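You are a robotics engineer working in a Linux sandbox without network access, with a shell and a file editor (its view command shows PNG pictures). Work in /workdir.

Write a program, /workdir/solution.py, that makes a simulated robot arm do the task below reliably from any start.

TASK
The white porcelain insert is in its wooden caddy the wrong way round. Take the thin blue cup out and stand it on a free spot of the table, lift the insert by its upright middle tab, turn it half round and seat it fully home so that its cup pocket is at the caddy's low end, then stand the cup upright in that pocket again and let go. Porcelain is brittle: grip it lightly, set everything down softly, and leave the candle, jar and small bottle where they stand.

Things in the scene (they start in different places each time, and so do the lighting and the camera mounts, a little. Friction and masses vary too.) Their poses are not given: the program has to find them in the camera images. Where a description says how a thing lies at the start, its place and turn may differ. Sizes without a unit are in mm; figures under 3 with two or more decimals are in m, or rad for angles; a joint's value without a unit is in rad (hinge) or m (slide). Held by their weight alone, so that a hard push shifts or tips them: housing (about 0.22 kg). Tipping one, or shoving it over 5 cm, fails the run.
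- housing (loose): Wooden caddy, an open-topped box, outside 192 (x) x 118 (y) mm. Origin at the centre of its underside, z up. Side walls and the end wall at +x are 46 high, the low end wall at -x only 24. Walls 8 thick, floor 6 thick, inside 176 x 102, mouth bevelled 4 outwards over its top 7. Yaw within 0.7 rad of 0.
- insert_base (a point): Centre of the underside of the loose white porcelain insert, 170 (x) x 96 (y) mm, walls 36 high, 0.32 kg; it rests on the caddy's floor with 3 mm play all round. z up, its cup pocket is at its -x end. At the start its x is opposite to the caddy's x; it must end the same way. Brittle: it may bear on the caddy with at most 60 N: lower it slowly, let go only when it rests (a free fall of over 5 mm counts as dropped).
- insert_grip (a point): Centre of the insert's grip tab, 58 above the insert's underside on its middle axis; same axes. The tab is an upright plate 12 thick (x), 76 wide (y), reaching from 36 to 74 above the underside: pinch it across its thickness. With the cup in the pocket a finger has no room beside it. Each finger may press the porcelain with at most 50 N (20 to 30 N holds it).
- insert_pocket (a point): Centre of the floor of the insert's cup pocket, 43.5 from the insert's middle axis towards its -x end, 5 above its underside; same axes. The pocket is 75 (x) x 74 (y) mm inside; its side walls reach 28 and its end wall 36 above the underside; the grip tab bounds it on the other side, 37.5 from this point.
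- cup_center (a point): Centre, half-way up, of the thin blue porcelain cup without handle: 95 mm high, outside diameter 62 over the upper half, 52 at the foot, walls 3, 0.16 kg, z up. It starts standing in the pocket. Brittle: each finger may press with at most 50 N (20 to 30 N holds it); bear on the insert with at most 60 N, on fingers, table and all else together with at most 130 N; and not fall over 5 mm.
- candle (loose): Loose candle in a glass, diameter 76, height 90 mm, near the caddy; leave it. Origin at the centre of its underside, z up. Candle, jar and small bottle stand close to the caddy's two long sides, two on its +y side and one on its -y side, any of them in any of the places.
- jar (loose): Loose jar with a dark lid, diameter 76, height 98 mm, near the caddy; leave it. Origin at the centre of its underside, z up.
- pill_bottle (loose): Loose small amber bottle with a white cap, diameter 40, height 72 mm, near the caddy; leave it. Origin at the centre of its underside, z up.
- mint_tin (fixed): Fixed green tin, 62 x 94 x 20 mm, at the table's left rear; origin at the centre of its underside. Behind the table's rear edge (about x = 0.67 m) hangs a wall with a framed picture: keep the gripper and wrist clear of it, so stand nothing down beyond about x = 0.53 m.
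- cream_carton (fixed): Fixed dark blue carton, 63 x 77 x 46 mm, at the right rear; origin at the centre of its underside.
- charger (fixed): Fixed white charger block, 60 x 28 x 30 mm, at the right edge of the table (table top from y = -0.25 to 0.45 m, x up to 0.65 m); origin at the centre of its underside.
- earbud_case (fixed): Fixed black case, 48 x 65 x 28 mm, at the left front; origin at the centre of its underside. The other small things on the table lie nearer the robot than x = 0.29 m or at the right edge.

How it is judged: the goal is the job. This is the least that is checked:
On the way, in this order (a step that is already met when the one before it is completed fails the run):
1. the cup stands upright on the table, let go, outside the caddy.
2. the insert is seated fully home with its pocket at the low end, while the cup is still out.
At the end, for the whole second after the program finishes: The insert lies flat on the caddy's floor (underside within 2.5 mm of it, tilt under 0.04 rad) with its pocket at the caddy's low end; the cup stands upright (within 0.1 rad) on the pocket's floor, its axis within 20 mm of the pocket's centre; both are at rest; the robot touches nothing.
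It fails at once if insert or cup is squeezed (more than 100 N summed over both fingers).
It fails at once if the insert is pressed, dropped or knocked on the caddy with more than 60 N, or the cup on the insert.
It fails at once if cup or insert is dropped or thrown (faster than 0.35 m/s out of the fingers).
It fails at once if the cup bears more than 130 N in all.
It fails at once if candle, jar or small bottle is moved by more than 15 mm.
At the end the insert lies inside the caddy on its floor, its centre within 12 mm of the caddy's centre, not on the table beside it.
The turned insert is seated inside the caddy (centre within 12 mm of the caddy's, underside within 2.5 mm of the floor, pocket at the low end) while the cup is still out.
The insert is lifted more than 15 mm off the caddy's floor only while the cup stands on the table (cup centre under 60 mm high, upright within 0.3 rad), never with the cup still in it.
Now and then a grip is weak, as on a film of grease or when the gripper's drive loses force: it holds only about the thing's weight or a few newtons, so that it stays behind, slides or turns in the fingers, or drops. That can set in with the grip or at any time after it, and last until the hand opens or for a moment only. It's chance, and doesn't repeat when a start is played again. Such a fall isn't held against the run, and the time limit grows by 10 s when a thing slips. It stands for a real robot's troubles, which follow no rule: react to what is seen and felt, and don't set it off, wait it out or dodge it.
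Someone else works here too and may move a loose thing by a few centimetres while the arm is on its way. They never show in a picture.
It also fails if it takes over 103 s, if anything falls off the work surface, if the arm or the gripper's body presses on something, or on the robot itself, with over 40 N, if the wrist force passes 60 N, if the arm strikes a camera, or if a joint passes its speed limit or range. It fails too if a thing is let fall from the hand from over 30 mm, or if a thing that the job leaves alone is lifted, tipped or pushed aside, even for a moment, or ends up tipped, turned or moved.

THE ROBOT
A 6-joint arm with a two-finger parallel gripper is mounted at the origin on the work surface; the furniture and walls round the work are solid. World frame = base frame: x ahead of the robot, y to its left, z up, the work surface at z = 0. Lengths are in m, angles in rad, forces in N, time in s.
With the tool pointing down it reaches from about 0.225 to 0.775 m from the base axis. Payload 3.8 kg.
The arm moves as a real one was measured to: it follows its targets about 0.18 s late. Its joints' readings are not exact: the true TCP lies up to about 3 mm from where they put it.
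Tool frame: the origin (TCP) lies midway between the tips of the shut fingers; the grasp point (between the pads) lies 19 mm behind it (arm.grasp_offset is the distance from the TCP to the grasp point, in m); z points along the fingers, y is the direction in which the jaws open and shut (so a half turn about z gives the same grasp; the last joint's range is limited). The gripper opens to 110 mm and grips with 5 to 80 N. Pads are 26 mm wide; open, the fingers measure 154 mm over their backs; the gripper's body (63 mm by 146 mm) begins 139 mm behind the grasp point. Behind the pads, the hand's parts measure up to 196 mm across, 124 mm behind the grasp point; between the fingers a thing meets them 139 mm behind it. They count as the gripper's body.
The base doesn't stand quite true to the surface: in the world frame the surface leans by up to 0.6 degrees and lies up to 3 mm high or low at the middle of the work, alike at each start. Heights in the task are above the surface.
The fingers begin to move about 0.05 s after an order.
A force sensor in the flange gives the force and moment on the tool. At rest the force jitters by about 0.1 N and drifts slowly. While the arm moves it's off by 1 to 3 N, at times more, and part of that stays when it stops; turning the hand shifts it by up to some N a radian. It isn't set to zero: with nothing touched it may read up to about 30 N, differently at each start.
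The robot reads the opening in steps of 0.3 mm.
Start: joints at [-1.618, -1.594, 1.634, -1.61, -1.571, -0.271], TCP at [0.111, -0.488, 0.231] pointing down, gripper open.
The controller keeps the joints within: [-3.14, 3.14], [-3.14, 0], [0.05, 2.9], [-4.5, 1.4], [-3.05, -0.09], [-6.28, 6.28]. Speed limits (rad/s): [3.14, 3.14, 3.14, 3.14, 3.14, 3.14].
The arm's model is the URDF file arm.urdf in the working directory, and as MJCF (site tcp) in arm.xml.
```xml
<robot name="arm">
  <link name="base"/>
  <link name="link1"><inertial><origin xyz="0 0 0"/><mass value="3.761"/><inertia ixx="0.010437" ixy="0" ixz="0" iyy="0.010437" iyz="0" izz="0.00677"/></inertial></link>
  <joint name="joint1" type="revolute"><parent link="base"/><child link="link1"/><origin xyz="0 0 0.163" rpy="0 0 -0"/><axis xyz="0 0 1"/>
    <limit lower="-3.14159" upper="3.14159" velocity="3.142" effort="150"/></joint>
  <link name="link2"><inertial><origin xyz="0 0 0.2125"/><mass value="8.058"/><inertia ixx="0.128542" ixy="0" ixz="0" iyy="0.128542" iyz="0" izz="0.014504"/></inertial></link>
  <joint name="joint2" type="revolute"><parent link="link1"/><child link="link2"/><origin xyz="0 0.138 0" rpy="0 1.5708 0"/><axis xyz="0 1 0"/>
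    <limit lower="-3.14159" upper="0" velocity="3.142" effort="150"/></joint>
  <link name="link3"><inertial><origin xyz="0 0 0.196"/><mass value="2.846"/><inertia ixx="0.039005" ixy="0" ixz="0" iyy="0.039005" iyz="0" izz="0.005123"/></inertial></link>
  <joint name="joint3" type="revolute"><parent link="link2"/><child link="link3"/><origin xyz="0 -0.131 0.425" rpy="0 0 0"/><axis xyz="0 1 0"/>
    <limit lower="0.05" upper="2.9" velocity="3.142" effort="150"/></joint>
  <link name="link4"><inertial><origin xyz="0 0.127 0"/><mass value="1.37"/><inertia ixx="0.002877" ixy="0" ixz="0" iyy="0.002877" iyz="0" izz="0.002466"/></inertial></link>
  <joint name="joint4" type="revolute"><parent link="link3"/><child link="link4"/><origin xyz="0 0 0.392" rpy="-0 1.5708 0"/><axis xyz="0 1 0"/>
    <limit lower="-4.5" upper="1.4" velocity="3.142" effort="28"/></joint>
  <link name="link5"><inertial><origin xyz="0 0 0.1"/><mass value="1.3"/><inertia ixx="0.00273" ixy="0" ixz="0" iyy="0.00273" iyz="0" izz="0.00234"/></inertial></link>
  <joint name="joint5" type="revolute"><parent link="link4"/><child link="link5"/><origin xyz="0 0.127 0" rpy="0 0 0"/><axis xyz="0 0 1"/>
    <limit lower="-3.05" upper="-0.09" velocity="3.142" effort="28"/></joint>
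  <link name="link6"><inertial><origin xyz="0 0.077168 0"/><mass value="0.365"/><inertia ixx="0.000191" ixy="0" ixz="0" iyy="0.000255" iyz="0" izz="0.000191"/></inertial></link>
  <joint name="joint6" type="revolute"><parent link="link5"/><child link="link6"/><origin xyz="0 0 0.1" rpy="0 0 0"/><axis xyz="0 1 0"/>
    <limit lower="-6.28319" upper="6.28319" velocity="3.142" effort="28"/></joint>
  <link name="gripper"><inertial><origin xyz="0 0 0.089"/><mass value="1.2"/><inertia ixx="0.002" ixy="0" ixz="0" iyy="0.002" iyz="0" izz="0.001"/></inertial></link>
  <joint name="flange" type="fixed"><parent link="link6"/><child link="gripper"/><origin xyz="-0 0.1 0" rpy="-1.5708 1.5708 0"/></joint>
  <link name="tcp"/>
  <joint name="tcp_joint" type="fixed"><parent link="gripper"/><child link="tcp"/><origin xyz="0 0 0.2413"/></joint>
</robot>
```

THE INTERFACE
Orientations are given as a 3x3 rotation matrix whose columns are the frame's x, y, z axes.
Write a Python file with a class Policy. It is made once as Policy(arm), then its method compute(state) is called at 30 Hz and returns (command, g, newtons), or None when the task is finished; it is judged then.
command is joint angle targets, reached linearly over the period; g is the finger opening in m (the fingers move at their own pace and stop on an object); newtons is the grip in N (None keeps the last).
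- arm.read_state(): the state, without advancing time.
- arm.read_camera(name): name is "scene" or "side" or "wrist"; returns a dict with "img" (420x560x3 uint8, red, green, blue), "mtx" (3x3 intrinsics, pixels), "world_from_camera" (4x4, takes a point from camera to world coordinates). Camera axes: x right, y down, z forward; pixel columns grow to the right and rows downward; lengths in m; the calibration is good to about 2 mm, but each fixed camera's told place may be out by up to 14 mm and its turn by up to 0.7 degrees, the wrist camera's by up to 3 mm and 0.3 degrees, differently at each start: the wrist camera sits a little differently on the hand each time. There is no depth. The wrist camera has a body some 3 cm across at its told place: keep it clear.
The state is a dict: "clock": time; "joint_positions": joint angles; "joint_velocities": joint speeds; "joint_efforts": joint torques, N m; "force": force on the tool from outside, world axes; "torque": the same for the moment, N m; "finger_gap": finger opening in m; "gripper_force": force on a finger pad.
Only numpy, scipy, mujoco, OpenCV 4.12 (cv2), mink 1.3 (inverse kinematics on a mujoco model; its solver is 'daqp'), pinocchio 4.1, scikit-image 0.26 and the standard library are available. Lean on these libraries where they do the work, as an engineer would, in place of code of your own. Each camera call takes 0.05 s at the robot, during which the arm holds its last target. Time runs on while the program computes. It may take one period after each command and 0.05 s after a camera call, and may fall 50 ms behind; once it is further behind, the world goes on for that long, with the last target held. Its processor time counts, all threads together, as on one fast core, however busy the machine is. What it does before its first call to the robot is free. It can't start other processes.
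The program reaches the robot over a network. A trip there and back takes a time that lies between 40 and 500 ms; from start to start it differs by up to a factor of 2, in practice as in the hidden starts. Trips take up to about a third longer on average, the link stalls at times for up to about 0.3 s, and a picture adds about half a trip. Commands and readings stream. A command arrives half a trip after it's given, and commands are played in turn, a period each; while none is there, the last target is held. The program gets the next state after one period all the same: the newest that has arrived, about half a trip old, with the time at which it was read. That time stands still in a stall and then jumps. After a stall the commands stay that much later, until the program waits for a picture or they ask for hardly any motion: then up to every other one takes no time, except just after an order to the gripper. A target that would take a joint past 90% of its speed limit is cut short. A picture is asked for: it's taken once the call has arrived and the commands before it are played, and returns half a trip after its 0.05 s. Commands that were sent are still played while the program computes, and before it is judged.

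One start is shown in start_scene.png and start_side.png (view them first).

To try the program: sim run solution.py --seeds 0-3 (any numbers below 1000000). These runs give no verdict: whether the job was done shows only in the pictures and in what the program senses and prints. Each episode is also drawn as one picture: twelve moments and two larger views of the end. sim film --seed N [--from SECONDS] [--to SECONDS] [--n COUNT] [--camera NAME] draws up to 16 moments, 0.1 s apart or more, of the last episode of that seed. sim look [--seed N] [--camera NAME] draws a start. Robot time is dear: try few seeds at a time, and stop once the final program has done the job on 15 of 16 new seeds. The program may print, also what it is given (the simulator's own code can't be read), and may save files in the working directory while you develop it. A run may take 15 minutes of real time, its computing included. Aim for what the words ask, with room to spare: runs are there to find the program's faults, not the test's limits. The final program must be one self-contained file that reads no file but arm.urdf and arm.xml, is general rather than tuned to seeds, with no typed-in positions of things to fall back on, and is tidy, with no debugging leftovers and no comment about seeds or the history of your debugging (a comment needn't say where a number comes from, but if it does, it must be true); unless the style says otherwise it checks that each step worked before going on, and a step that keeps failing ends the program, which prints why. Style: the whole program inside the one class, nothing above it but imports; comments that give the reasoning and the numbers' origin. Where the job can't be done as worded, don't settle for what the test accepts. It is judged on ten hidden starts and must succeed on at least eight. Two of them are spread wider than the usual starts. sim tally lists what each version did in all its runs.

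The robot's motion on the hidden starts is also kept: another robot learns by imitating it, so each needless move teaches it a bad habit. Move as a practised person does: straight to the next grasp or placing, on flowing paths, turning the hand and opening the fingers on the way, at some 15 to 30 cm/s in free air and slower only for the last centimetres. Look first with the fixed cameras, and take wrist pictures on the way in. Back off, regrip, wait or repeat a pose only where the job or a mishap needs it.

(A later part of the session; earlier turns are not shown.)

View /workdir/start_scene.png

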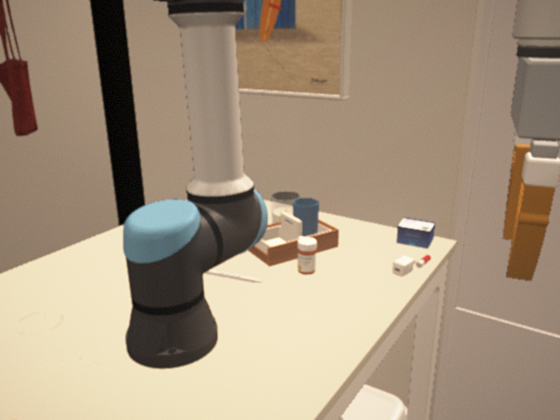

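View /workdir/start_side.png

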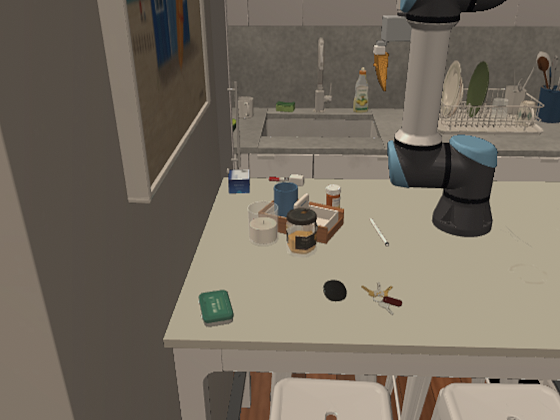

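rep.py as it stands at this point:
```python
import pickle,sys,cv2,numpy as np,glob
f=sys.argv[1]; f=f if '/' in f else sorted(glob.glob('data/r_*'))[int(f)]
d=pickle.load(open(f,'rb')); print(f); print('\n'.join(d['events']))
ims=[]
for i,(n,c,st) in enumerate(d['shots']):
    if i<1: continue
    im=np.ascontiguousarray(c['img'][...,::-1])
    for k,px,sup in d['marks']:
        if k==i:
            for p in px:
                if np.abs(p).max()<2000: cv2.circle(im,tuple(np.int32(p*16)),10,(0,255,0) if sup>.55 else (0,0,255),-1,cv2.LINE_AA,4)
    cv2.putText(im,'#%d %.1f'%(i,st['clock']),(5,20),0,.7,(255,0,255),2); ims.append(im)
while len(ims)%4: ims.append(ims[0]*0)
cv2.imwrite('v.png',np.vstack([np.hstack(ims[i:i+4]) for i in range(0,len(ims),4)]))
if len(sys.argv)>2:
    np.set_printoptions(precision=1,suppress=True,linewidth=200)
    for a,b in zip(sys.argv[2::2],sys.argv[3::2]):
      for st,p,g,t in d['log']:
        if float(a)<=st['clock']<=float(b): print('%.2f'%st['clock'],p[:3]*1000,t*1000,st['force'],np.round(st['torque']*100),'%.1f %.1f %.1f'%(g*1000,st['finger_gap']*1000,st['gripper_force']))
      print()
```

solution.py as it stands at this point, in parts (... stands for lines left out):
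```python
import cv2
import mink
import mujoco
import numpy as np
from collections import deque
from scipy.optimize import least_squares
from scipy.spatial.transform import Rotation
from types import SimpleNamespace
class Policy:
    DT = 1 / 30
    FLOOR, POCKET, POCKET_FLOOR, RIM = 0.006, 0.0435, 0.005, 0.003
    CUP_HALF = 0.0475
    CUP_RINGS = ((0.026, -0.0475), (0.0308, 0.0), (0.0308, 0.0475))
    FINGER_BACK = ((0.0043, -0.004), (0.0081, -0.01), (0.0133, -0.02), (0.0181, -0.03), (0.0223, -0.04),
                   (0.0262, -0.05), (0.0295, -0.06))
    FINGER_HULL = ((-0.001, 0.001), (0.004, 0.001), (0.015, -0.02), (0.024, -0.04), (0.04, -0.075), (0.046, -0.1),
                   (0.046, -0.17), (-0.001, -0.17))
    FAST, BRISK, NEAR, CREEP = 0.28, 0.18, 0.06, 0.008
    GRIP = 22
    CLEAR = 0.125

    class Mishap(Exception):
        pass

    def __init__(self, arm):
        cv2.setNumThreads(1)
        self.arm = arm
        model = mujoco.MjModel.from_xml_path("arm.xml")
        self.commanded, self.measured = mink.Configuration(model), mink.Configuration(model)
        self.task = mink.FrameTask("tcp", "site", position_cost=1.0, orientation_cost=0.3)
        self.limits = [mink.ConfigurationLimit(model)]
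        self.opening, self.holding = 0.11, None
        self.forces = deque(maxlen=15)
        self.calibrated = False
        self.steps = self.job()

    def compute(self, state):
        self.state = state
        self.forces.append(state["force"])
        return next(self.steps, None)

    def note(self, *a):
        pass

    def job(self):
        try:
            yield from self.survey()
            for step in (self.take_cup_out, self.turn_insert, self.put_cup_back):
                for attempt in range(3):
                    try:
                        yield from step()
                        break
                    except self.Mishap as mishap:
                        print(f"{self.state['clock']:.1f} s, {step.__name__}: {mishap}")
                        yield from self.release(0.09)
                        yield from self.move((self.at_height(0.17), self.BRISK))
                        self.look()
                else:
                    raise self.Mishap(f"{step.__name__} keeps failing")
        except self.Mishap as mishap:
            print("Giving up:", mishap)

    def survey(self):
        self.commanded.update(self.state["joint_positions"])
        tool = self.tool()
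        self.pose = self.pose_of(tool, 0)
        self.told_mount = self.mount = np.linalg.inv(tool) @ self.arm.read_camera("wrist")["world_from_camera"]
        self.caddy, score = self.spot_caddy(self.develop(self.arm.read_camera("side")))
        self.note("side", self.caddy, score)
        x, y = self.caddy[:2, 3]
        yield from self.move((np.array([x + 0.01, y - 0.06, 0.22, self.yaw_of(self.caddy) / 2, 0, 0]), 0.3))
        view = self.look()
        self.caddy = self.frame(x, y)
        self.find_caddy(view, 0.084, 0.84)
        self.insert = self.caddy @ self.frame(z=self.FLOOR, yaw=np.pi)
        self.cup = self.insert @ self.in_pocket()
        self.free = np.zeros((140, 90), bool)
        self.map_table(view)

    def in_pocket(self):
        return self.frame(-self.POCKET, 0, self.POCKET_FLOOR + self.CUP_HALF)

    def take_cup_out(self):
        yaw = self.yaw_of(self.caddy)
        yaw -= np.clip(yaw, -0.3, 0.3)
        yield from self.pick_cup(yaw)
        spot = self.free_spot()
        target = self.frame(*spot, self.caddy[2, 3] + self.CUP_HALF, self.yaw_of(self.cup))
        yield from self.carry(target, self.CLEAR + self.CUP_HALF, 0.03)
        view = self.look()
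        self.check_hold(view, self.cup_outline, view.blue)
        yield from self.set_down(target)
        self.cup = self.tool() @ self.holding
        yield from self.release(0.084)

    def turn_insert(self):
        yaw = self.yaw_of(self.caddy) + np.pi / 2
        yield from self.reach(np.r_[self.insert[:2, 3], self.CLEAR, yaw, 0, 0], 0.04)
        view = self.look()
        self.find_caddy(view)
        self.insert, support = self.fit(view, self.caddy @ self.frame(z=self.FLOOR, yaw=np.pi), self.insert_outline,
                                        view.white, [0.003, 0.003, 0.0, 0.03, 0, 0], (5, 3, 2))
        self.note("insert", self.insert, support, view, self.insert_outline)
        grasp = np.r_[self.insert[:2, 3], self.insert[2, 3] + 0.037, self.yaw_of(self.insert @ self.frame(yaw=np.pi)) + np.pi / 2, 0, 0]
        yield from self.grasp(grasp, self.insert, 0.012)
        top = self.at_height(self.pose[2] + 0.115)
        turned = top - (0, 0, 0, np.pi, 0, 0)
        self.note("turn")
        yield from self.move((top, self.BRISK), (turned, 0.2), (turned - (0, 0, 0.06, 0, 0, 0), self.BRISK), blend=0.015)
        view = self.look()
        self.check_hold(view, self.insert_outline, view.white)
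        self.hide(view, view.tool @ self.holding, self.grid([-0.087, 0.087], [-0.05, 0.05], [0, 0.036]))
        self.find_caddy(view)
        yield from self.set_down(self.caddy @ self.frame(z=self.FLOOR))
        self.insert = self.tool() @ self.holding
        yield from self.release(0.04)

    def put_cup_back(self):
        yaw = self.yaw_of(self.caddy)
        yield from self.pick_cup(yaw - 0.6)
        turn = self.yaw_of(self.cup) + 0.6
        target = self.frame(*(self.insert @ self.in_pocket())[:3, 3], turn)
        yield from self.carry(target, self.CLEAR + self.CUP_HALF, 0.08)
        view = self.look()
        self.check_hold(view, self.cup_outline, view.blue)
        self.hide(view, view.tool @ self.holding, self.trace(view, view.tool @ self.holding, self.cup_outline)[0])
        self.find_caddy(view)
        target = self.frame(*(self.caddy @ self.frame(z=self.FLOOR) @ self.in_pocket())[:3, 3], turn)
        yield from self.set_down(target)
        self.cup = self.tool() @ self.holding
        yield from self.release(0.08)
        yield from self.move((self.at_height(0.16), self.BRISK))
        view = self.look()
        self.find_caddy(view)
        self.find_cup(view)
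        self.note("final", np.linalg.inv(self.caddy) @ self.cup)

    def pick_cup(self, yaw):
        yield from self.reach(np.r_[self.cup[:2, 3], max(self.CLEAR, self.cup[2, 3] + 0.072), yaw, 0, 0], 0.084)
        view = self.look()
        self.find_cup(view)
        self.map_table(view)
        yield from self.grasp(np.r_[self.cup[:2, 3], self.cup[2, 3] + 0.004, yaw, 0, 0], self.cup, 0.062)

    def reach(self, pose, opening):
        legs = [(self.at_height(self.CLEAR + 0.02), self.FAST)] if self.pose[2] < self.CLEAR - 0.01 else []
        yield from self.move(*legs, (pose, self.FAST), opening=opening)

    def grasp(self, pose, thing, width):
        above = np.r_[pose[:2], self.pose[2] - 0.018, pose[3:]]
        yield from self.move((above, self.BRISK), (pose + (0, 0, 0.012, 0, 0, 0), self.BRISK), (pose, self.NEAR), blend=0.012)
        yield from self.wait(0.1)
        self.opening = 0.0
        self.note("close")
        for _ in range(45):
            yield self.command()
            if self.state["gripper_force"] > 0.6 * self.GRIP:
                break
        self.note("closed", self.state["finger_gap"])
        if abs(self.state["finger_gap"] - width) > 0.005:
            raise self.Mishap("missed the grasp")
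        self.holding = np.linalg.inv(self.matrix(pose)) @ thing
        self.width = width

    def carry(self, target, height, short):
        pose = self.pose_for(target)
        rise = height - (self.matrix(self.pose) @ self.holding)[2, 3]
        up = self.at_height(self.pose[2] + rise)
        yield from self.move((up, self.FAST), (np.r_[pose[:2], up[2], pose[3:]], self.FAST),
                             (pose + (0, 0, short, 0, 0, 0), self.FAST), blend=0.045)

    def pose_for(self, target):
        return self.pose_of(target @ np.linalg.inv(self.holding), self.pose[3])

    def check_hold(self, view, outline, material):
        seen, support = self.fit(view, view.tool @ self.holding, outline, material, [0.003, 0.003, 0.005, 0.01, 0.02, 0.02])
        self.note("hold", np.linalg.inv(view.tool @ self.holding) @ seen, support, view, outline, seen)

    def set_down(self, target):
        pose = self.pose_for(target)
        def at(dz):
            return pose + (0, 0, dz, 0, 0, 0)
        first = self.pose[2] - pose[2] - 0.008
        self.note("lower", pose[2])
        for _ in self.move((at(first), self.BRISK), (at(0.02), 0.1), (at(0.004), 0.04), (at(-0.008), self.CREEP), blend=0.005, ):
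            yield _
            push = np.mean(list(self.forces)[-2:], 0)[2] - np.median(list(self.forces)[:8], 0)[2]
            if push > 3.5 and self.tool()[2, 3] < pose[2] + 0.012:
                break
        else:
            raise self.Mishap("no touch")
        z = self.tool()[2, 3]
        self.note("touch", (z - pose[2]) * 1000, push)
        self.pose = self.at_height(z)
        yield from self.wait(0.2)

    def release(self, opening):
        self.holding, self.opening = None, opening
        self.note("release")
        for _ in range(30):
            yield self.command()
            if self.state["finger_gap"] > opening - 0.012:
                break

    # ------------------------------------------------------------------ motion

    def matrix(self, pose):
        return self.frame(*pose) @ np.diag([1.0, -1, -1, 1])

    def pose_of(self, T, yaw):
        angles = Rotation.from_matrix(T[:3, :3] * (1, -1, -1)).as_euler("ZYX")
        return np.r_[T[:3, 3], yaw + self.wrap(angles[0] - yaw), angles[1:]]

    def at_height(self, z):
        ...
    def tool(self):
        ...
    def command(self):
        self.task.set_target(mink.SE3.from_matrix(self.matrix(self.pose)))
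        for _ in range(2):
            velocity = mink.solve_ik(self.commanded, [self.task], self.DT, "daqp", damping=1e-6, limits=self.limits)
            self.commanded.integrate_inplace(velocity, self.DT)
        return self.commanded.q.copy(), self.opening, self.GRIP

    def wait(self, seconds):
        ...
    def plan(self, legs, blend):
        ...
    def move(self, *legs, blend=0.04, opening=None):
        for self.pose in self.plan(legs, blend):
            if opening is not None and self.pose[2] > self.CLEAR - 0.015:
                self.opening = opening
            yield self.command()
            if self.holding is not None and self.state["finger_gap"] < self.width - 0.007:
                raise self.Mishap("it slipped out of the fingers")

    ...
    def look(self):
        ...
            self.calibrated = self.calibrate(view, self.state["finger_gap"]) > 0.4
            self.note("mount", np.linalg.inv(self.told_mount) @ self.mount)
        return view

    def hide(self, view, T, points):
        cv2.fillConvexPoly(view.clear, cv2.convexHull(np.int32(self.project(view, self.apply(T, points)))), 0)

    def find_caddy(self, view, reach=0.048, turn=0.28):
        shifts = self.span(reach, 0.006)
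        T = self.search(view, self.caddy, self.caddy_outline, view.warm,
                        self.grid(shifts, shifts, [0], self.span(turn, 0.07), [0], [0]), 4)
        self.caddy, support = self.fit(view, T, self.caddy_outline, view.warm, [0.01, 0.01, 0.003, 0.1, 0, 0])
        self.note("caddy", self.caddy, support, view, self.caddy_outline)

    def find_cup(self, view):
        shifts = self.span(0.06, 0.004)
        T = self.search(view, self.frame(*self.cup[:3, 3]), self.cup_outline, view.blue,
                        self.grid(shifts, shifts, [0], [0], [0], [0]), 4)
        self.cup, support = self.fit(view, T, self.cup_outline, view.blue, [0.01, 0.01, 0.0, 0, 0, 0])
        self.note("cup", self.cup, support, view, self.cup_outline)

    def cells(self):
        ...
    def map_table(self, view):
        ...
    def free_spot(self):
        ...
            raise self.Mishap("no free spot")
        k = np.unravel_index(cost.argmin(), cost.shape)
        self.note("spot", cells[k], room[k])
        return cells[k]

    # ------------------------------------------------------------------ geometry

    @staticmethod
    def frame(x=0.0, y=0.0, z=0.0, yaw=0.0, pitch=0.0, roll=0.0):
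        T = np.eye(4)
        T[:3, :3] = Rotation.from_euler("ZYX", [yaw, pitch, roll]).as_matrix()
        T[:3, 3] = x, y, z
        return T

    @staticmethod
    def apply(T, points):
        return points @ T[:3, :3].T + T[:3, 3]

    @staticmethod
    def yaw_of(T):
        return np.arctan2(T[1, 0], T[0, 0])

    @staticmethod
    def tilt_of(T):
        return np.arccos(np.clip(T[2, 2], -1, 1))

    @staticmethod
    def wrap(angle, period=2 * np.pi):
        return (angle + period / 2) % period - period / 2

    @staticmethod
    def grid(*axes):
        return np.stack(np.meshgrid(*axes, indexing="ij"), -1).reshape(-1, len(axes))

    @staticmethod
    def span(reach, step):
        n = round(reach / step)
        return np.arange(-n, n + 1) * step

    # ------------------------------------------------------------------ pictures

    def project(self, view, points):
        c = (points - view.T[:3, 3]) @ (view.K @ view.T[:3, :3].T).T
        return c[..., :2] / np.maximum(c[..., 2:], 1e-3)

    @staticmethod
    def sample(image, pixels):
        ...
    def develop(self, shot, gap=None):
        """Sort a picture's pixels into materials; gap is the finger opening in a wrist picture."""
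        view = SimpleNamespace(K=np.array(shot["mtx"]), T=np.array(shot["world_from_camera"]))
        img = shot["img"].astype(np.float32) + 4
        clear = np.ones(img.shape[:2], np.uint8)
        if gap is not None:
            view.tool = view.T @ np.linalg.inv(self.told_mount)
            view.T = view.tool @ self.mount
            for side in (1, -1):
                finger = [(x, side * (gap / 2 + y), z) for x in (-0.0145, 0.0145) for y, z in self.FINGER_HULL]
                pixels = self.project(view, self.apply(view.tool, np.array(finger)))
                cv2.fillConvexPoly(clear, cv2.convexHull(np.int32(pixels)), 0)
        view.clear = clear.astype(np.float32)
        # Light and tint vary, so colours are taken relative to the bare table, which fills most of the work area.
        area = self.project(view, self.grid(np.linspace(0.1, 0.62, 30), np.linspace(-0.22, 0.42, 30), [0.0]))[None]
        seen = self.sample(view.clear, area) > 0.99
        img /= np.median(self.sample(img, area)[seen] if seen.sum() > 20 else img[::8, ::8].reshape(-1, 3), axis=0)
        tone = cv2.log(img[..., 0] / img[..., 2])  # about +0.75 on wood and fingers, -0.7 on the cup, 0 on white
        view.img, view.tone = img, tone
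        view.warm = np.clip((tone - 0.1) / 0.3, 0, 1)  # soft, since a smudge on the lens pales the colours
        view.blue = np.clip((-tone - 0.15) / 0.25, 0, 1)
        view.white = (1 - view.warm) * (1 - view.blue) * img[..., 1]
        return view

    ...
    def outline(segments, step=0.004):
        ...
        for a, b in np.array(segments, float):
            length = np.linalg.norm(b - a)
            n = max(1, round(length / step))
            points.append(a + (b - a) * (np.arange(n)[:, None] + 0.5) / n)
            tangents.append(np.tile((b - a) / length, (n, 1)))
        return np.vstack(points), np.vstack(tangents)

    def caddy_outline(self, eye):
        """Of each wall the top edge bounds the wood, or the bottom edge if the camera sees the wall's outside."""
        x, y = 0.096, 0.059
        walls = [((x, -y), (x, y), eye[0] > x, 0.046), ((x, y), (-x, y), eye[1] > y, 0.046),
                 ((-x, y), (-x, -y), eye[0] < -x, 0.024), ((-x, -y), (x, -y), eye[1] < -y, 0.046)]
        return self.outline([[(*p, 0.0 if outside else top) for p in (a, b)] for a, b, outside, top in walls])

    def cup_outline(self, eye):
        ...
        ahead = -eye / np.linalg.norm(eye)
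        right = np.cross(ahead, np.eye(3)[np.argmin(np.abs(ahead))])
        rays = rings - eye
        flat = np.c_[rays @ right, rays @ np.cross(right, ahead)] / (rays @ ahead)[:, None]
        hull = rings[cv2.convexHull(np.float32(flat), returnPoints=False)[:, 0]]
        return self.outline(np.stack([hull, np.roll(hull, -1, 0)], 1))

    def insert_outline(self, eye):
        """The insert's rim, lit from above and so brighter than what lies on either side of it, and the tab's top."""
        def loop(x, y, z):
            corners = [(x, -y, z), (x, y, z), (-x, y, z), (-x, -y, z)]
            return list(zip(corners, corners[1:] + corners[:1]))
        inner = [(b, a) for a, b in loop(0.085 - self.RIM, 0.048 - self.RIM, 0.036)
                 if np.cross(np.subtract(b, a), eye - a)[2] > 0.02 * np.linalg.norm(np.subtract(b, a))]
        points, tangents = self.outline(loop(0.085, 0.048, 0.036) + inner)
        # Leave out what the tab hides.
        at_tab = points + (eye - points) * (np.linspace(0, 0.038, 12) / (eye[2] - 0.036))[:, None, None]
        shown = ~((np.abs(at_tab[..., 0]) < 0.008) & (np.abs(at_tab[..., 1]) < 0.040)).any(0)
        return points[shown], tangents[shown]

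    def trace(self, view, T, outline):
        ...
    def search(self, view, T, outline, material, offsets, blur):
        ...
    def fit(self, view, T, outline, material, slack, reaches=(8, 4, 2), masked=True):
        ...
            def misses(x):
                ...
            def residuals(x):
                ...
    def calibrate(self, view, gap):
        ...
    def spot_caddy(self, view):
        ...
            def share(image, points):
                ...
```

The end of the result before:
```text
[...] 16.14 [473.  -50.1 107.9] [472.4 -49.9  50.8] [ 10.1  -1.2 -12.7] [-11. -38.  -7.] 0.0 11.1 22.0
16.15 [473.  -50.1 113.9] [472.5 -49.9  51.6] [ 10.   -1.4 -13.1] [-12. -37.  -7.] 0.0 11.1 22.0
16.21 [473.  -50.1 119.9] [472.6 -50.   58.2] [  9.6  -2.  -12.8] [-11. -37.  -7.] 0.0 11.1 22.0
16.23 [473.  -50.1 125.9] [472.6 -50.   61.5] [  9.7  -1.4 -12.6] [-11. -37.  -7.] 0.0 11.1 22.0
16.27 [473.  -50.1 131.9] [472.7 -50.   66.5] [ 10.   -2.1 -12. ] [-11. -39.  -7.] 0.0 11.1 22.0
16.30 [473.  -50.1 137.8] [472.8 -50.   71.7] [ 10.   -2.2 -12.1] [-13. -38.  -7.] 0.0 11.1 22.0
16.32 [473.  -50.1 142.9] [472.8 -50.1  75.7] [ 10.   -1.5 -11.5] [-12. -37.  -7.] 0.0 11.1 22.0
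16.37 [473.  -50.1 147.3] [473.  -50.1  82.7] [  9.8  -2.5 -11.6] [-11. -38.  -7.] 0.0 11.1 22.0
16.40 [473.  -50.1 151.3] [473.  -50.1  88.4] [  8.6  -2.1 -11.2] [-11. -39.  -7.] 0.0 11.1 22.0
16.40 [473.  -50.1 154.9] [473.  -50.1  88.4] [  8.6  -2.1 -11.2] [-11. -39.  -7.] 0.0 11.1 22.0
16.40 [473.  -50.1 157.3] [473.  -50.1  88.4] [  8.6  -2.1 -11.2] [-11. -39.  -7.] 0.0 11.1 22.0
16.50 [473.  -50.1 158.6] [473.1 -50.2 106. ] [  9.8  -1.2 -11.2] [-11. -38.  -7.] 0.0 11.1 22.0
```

```bash
cd /workdir; python - <<'E'
s=open('solution.py').read()
a=s.index("    def job(self):"); b=s.index("    # ------------------------------------------------------------------ motion")
s=s[:a]+'''    def job(self):
        try:
            yield from self.survey()
            for step in (self.take_cup_out, self.turn_insert, self.put_cup_back):
                for attempt in range(4):
                    try:
                        yield from step()
                        break
                    except self.Mishap as mishap:
                        print(f"{self.state['clock']:.1f} s, {step.__name__}: {mishap}")
                        self.note(str(mishap))
                        yield from self.release(max(self.opening, 0.084))
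                else:
                    raise self.Mishap(f"{step.__name__} keeps failing")
        except self.Mishap as mishap:
            print("Giving up:", mishap)

    def survey(self):
        self.commanded.update(self.state["joint_positions"])
        tool = self.tool()
        self.pose = self.pose_of(tool, 0)
        self.told_mount = self.mount = np.linalg.inv(tool) @ self.arm.read_camera("wrist")["world_from_camera"]
        self.caddy, score = self.spot_caddy(self.develop(self.arm.read_camera("side")))
        self.note("side", self.caddy, score)
        x, y = self.caddy[:2, 3]
        yield from self.move((np.array([x + 0.01, y - 0.06, 0.22, self.yaw_of(self.caddy) / 2, 0, 0]), 0.3))
        view = self.look()
        self.caddy = self.frame(x, y)
        self.find_caddy(view, 0.084, 0.84, 0.004)
        self.insert.T = self.caddy @ self.frame(z=self.FLOOR, yaw=np.pi)
        self.cup.T = self.insert.T @ self.in_pocket()
        self.free = np.zeros((140, 90), bool)
        self.map_table(view)

    def in_pocket(self):
        return self.frame(-self.POCKET, 0, self.POCKET_FLOOR + self.CUP_HALF)

    def take_cup_out(self):
        yaw = self.yaw_of(self.caddy)
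        yaw -= np.clip(yaw, -0.3, 0.3)
        yield from self.pick_cup(yaw)
        target = self.frame(*self.free_spot(), self.caddy[2, 3] + self.CUP_HALF, yaw)
        yield from self.carry(target, 0.135 + self.CUP_HALF, 0.045, 0.05)
        yield from self.set_down(target, 0.003)
        yield from self.release(0.084)

    def turn_insert(self):
        turn = self.wrap(self.yaw_of(self.insert.T) - self.yaw_of(self.caddy) - 0.5) + 0.5
        side = np.pi / 2 if turn > 0 else -np.pi / 2
        yaw = self.yaw_of(self.caddy) + turn - side
        yield from self.reach(np.r_[self.insert.T[:2, 3], self.CLEAR, yaw, 0, 0], 0.04)
        view = self.look()
        self.find_caddy(view)
        self.insert.T, support = self.fit(view, self.caddy @ self.frame(z=self.FLOOR, yaw=turn), self.insert_outline,
                                          view.white, [0.003, 0.003, 0.0, 0.03, 0, 0], (5, 3, 2))
        self.note("insert", self.insert.T, support)
        yield from self.grasp(self.insert, self.pose_of(self.insert.T @ self.matrix((0, 0, 0.037, -side, 0, 0)), yaw))
        end_yaw = self.yaw_of(self.caddy) - side
        view = yield from self.carry(self.caddy @ self.frame(z=self.FLOOR), 0.132, 0.07, 0.02, end_yaw)
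        self.hide(view, self.insert.T, self.grid([-0.086, 0.086], [-0.049, 0.049], [0, 0.036]))
        self.find_caddy(view)
        yield from self.set_down(self.caddy @ self.frame(z=self.FLOOR), 0.0015)
        yield from self.release(0.04)

    def put_cup_back(self):
        yaw = self.yaw_of(self.caddy)
        yield from self.pick_cup(yaw + np.clip(self.pose[3] - yaw, -0.5, 0.5))
        view = yield from self.carry(self.frame(*(self.insert.T @ self.in_pocket())[:3, 3], yaw), 0.135 + self.CUP_HALF, 0.08, 0.05)
        self.hide(view, self.cup.T, self.trace(view, self.cup.T, self.cup_outline)[0])
        before = self.caddy
        self.find_caddy(view)
        self.insert.T = self.caddy @ np.linalg.inv(before) @ self.insert.T
        yield from self.set_down(self.frame(*(self.insert.T @ self.in_pocket())[:3, 3], yaw), 0.002)
        yield from self.release(0.08)
        yield from self.move((self.at_height(0.15), self.BRISK))
        view = self.look()
        self.find_caddy(view)
        self.find_cup(view)
        self.note("final", np.linalg.inv(self.caddy) @ self.cup.T)

    def pick_cup(self, yaw):
        yield from self.reach(np.r_[self.cup.T[:2, 3], self.CLEAR + 0.005, yaw, 0, 0], 0.084)
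        view = self.look()
        self.find_cup(view)
        self.map_table(view)
        self.cup.T = self.frame(*self.cup.T[:3, 3], yaw)
        yield from self.grasp(self.cup, np.r_[self.cup.T[:2, 3], self.cup.T[2, 3] + 0.004, yaw, 0, 0])

    def reach(self, pose, opening):
        legs = [(self.at_height(self.CLEAR + 0.02), self.FAST)] if self.pose[2] < self.CLEAR - 0.01 else []
        yield from self.move(*legs, (pose, self.FAST), opening=opening)

    def grasp(self, thing, pose):
        above = np.r_[pose[:2], self.pose[2] - 0.018, pose[3:]]
        yield from self.move((above, self.BRISK), (pose + (0, 0, 0.012, 0, 0, 0), self.BRISK), (pose, self.NEAR), blend=0.012)
        self.grip = self.GRIP
        for self.opening in np.linspace(self.opening, thing.width, 9):
            yield self.command()
        self.opening = 0.0
        yield from self.wait(0.1)
        view = self.look()
        self.note("closed", self.state["finger_gap"], self.state["gripper_force"])
        if abs(self.state["finger_gap"] - thing.width) > 0.004:
            raise self.Mishap("missed the grasp")
        seen, support = self.fit(view, thing.T, thing.outline, getattr(view, thing.material), [0.004, 0.004, 0.004, 0.01, 0.01, 0.01])
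        self.note("ref", np.linalg.inv(thing.T) @ seen, support)
        thing.in_hand = np.linalg.inv(view.tool) @ thing.T
        thing.looked, thing.support = np.linalg.inv(view.tool) @ seen, support
        self.held = thing

    def carry(self, target, height, short, blend, yaw=None):
        pose = self.pose_of(target @ np.linalg.inv(self.held.in_hand), self.pose[3] if yaw is None else yaw)
        up = self.at_height(self.pose[2] + height - self.held.T[2, 3])
        yield from self.move((up, self.FAST), (np.r_[pose[:2], up[2], pose[3:]], 0.24),
                             (pose + (0, 0, short, 0, 0, 0), self.FAST), blend=blend)
        view = self.look()
        self.check_hold(view)
        return view

    def check_hold(self, view):
        thing = self.held
        material, T = getattr(view, thing.material), view.tool @ thing.looked
        seen, support = self.fit(view, T, thing.outline, material, thing.slack)
        if support < 0.8 * thing.support:
            T = self.search(view, T, thing.outline, material, thing.slips, 2)
            seen, support = self.fit(view, T, thing.outline, material, thing.slack)
        seen = np.linalg.inv(view.tool) @ seen
        slip = np.linalg.inv(thing.looked) @ seen
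        self.note("slip", slip, support)
        if support > 0.5 * thing.support and (np.linalg.norm(slip[:3, 3]) > 0.0015 or self.tilt_of(slip) > 0.015):
            thing.in_hand, thing.looked = thing.in_hand @ slip, seen
        thing.T = view.tool @ thing.in_hand

    def set_down(self, target, doubt):
        thing = self.held
        pose = self.pose_of(target @ np.linalg.inv(thing.in_hand), self.pose[3])
        def at(dz):
            return pose + (0, 0, dz, 0, 0, 0)
        first = self.pose[2] - pose[2] - 0.012
        self.note("lower", pose[2])
        self.grip = self.LIGHT_GRIP
        for command in self.move((at(first), self.BRISK), (at(doubt + 0.012), 0.12), (at(doubt + 0.001), 0.04),
                                 (at(doubt), 0.015), (at(-doubt - 0.005), self.CREEP), blend=0.006):
            yield command
            forces = np.array(self.forces)[:, 2]
            push = forces[-2:].mean() - np.median(forces[:8])
            if push > (3.5 if self.pose[2] < pose[2] + doubt else 7):
                break
        else:
            raise self.Mishap("no touch")
        z = self.tool()[2, 3]
        self.note("touch", (z - pose[2]) * 1000, push)
        self.pose = self.at_height(z)
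        thing.T = self.tool() @ thing.in_hand

    def release(self, opening):
        self.held, self.opening = None, opening
        self.note("release")
        for _ in range(30):
            yield self.command()
            if self.state["finger_gap"] > opening - 0.016:
                break

'''+s[b:]
s=s.replace("self.opening, self.holding = 0.11, None",'''self.opening, self.grip, self.held = 0.11, self.GRIP, None
        self.cup = SimpleNamespace(
            outline=self.cup_outline, material="blue", width=0.0595, slack=[0.005, 0, 0.01, 0, 0.05, 0],
            slips=self.grid(self.span(0.021, 0.003), [0], np.arange(-0.044, 0.012, 0.004), [0], self.span(0.5, 0.1), [0]))
        self.insert = SimpleNamespace(
            outline=self.insert_outline, material="white", width=0.0115, slack=[0, 0.005, 0.01, 0, 0, 0.05],
            slips=self.grid([0], self.span(0.02, 0.002), np.arange(-0.036, 0.01, 0.003), [0], [0], self.span(0.3, 0.05)))''')
s=s.replace("0.06, 0.008\n    GRIP = 22","0.06, 0.0045\n    GRIP, LIGHT_GRIP = 22, 12").replace("self.opening, self.GRIP\n","self.opening, self.grip\n")
s=s.replace('''            if opening is not None and self.pose[2] > self.CLEAR - 0.015:
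                self.opening = opening''','''            if opening is not None and self.tool()[2, 3] > self.CLEAR - 0.015:
                self.opening += np.clip(opening - self.opening, -0.005, 0.005)''')
s=s.replace('''            if self.holding is not None and self.state["finger_gap"] < self.width - 0.007:
''','''            if self.held and self.state["finger_gap"] < self.held.width - 0.008:
                self.held.T[:2, 3] = (self.tool() @ self.held.in_hand)[:2, 3]
''')
s=s.replace("reach=0.048, turn=0.28):","reach=0.048, turn=0.28, height=0.0):").replace("[0.01, 0.01, 0.003, 0.1, 0, 0]","[0.01, 0.01, height, 0.1, 0, 0]")
s=s.replace("self.frame(*self.cup[:3, 3]), self.cup_outline","self.frame(*self.cup.T[:3, 3]), self.cup_outline").replace("self.cup, support = self.fit","self.cup.T, support = self.fit").replace('"cup", self.cup, s','"cup", self.cup.T, s')
a=s.index("    def caddy_outline"); b=s.index("    def insert_outline")
s=s[:a]+'''    @staticmethod
    def hull(points, eye):
        """The segments that bound a convex body as it is seen from the eye."""
        ahead = -eye / np.linalg.norm(eye)
        right = np.cross(ahead, np.eye(3)[np.argmin(np.abs(ahead))])
        rays = points - eye
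        flat = np.c_[rays @ right, rays @ np.cross(right, ahead)] / (rays @ ahead)[:, None]
        corners = points[cv2.convexHull(np.float32(flat), returnPoints=False)[:, 0]]
        return np.stack([corners, np.roll(corners, -1, 0)], 1)

    def caddy_outline(self, eye):
        """The outline of the caddy's box, with the top edge at the low end dropped to that wall's height."""
        segments = self.hull(self.grid([-0.096, 0.096], [-0.059, 0.059], [0, 0.046]), eye)
        segments[(segments[..., 0] < 0).all(1) & (segments[..., 2] > 0).all(1), :, 2] = 0.024
        return self.outline(segments, 0.003)

    def cup_outline(self, eye):
        """The cup's silhouette and, for its distance and tilt, the bright rim where that lies over the body."""
        turn = np.linspace(0, 2 * np.pi, 48, endpoint=False)
        rings = [np.c_[r * np.cos(turn), r * np.sin(turn), np.full(48, z)] for r, z in self.CUP_RINGS]
        segments = self.hull(np.vstack(rings), eye)
        if eye[2] > 2 * self.CUP_HALF:
            rim = np.stack([rings[-1], np.roll(rings[-1], -1, 0)], 1)
            segments = np.vstack([segments, rim[rim[:, 0, :2] @ eye[:2] > self.CUP_RINGS[-1][0] ** 2]])
        return self.outline(segments)

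'''+s[b:]
s=s.replace("        view.white = (1 - view.warm) * (1 - view.blue) * img[..., 1]\n","        view.white = (1 - view.warm) * (1 - view.blue) * img[..., 1]\n        view.blue *= 0.4 + img[..., 1]  # the cup's rim stands out from its body\n")
open('solution.py','w').write(s)
E
sed -i 's/^if len(sys.argv)>2:/L=d["log"]; F=np.array([l[0]["force"] for l in L]); G=np.array([l[0]["gripper_force"] for l in L]); print("weak",[round(l[0]["clock"],1) for l in L if 0.1<l[0]["gripper_force"]<10][::3])\nif len(sys.argv)>2:/' rep.py
python mkdev.py; sim run dev.py --seeds 1-3; for i in -3 -2 -1; do python rep.py $i; done
```

View /workdir/v.png

```text
seed 1: ran (27.21 s, 0.38 s of it while the program computed)
  peaks (forces smoothed over 0.04 s; joint_speed as a share of its limit): {'wrist_N': 10.87, 'joint_speed': 0.69}
  printed:
    data/r_179921472527.pkl
seed 2: ran (26.23 s, 0.35 s of it while the program computed)
  peaks (forces smoothed over 0.04 s; joint_speed as a share of its limit): {'wrist_N': 24.08, 'joint_speed': 0.69}
  printed:
    data/r_179921472075.pkl
seed 3: ran (27.43 s, 0.34 s of it while the program computed)
  peaks (forces smoothed over 0.04 s; joint_speed as a share of its limit): {'wrist_N': 12.68, 'joint_speed': 0.69}
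  printed:
    data/r_179921472006.pkl
seed 1 drawn, picture: /workdir/pics/film_8_1.png
seed 2 drawn, picture: /workdir/pics/film_8_2.png
seed 3 drawn, picture: /workdir/pics/film_8_3.png
3 run
data/r_179921472006.pkl
0.00 #1 side [530.  -30.    0.    5.7   0.    0. ] 0.712
3.28 #2 mount [-0.3 -1.   0.9  0.1  0.1  0.1]
3.28 #2 caddy [526.5   2.4  -0.2   7.    0.    0. ] 0.985
4.61 #3 cup [568.9  11.7  58.3   0.    0.    0. ] 0.817
5.96 #4 closed 0.059 21.969
5.96 #4 ref [-1.1 -0.4  2.  -0.   0.9 -0.6] 0.797
5.96 #4 spot [ 420. -150.] 0.076
8.29 #5 slip [ -0.2   0.  -12.5  -0.   -0.2  -0. ] 0.840
8.29 #5 lower 0.064
9.49 #5 touch 1.442 4.286
9.49 #5 release 
11.72 #6 caddy [527.3   2.7  -0.2   6.9   0.    0. ] 0.983
11.72 #6 insert [ 526.5    2.7    5.8 -173.5    0.     0. ] 1.000
13.14 #7 closed 0.011 22.000
13.14 #7 ref [ 0.1 -0.1  0.3  0.  -0.   0.2] 1.000
16.10 #8 slip [-0.  -0.2 -1.4  0.   0.   0. ] 0.941
16.10 #8 caddy [527.5   2.4  -0.2   6.9   0.    0. ] 0.971
16.10 #8 lower 0.043
17.50 #8 touch 0.317 3.866
17.50 #8 release 
19.64 #9 cup [ 420.2 -150.5   48.7    0.     0.     0. ] 0.911
21.04 #10 closed 0.059 21.966
21.04 #10 ref [-0.1 -0.   1.2  0.1  0.2 -0.2] 0.829
23.05 #11 slip [-0.2 -0.   0.4  0.   0.1  0. ] 0.800
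23.05 #11 caddy [527.6   2.8  -0.2   7.    0.    0. ] 1.000
23.05 #11 lower 0.063
24.72 #11 touch 0.090 4.656
24.72 #11 release 
26.01 #12 caddy [527.5   2.8  -0.2   6.9   0.    0. ] 1.000
26.01 #12 cup [484.9  -2.6  58.7   0.    0.    0. ] 0.807
26.01 #12 final [-42.9  -0.3  58.9  -6.9   0.    0. ]
weak [6.1, 6.2, 6.3, 6.3, 17.7]
data/r_179921472075.pkl
0.00 #1 side [500.  120.    0.  -34.4   0.    0. ] 0.841
3.53 #2 mount [-0.2 -3.  -1.1 -0.1 -0.1  0. ]
3.53 #2 caddy [484.   87.8   0.2 -32.5   0.    0. ] 0.953
4.71 #3 cup [522.1  62.3  58.7   0.    0.    0. ] 0.895
6.03 #4 closed 0.060 21.977
6.03 #4 ref [ 0.  -0.   0.5  0.   0.  -0.2] 0.803
6.03 #4 spot [355.  15.] 0.060
8.08 #5 slip [-0.1 -0.   0.1  0.   0.1  0. ] 0.803
8.08 #5 lower 0.052
9.02 #5 touch 4.037 8.298
9.02 #5 release 
11.05 #6 caddy [484.3  88.2   0.2 -32.2   0.    0. ] 0.983
11.05 #6 insert [484.7  88.8   6.2 147.3   0.    0. ] 1.000
12.44 #7 closed 0.011 21.996
12.44 #7 ref [-0.1  0.1 -0.9 -0.2  0.   0.1] 1.000
15.37 #8 slip [-0.   0.1 -0.7 -0.   0.   0.3] 1.000
15.37 #8 caddy [484.   87.6   0.2 -32.5   0.    0. ] 0.971
15.37 #8 lower 0.043
16.73 #8 touch 0.383 3.667
16.73 #8 release 
18.97 #9 cup [354.8  15.6  51.8   0.    0.    0. ] 0.965
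20.43 #10 closed 0.058 21.972
20.43 #10 ref [ 0.2 -0.3 -1.7  0.1  0.3 -0.3] 0.859
22.27 #11 slip [-0.1  0.   0.   0.   0.1  0. ] 0.817
22.27 #11 caddy [484.4  88.    0.2 -32.4   0.    0. ] 1.000
22.27 #11 lower 0.063
23.56 #11 touch 2.486 5.632
23.56 #11 release 
24.80 #12 caddy [484.6  87.9   0.2 -32.4   0.    0. ] 1.000
24.80 #12 cup [448.1 111.1  61.6   0.    0.    0. ] 0.921
24.80 #12 final [-43.2   0.1  61.4  32.4   0.    0. ]
weak [9.2]
data/r_179921472527.pkl
0.00 #1 side [490.  130.    0.   28.6   0.    0. ] 0.927
3.43 #2 mount [ 1.9 -2.  -0.2  0.1  0.   0.1]
3.43 #2 caddy [500.3 123.2   0.2  36.3   0.    0. ] 0.917
4.67 #3 cup [533.4 153.6  58.7   0.    0.    0. ] 0.861
5.97 #4 closed 0.060 21.973
5.97 #4 ref [-0.6 -0.3  0.8  0.   0.8 -0.4] 0.845
5.97 #4 spot [450. -75.] 0.081
8.31 #5 slip [ 0.  -0.  -1.5 -0.  -0.5  0. ] 0.764
8.31 #5 lower 0.053
9.55 #5 touch 1.423 4.669
9.55 #5 release 
11.78 #6 caddy [500.5 123.1   0.2  36.3   0.    0. ] 0.983
11.78 #6 insert [ 500.3  123.1    6.2 -143.8    0.     0. ] 0.992
13.14 #7 closed 0.011 21.999
13.14 #7 ref [ 0.4 -0.3 -0.7  0.   0.   0.1] 1.000
16.07 #8 slip [-0.  -0.1 -1.  -0.   0.   0.1] 1.000
16.07 #8 caddy [500.8 123.4   0.2  36.3   0.    0. ] 0.971
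16.07 #8 lower 0.043
17.47 #8 touch 0.162 3.929
17.47 #8 release 
19.61 #9 cup [449.9 -75.2  49.1   0.    0.    0. ] 0.841
20.93 #10 closed 0.059 21.965
20.93 #10 ref [ 0.1  0.1  0.3  0.   0.4 -0.1] 0.775
22.98 #11 slip [ 0.   0.  -0.1  0.   0.   0. ] 0.775
22.98 #11 caddy [500.5 123.5   0.2  36.3   0.    0. ] 1.000
22.98 #11 lower 0.063
24.57 #11 touch 0.247 4.522
24.57 #11 release 
25.77 #12 caddy [500.5 123.6   0.2  36.3   0.    0. ] 1.000
25.77 #12 cup [465.7  97.9  59.1   0.    0.    0. ] 0.737
25.77 #12 final [-43.3  -0.1  58.9 -36.3   0.    0. ]
weak []
```

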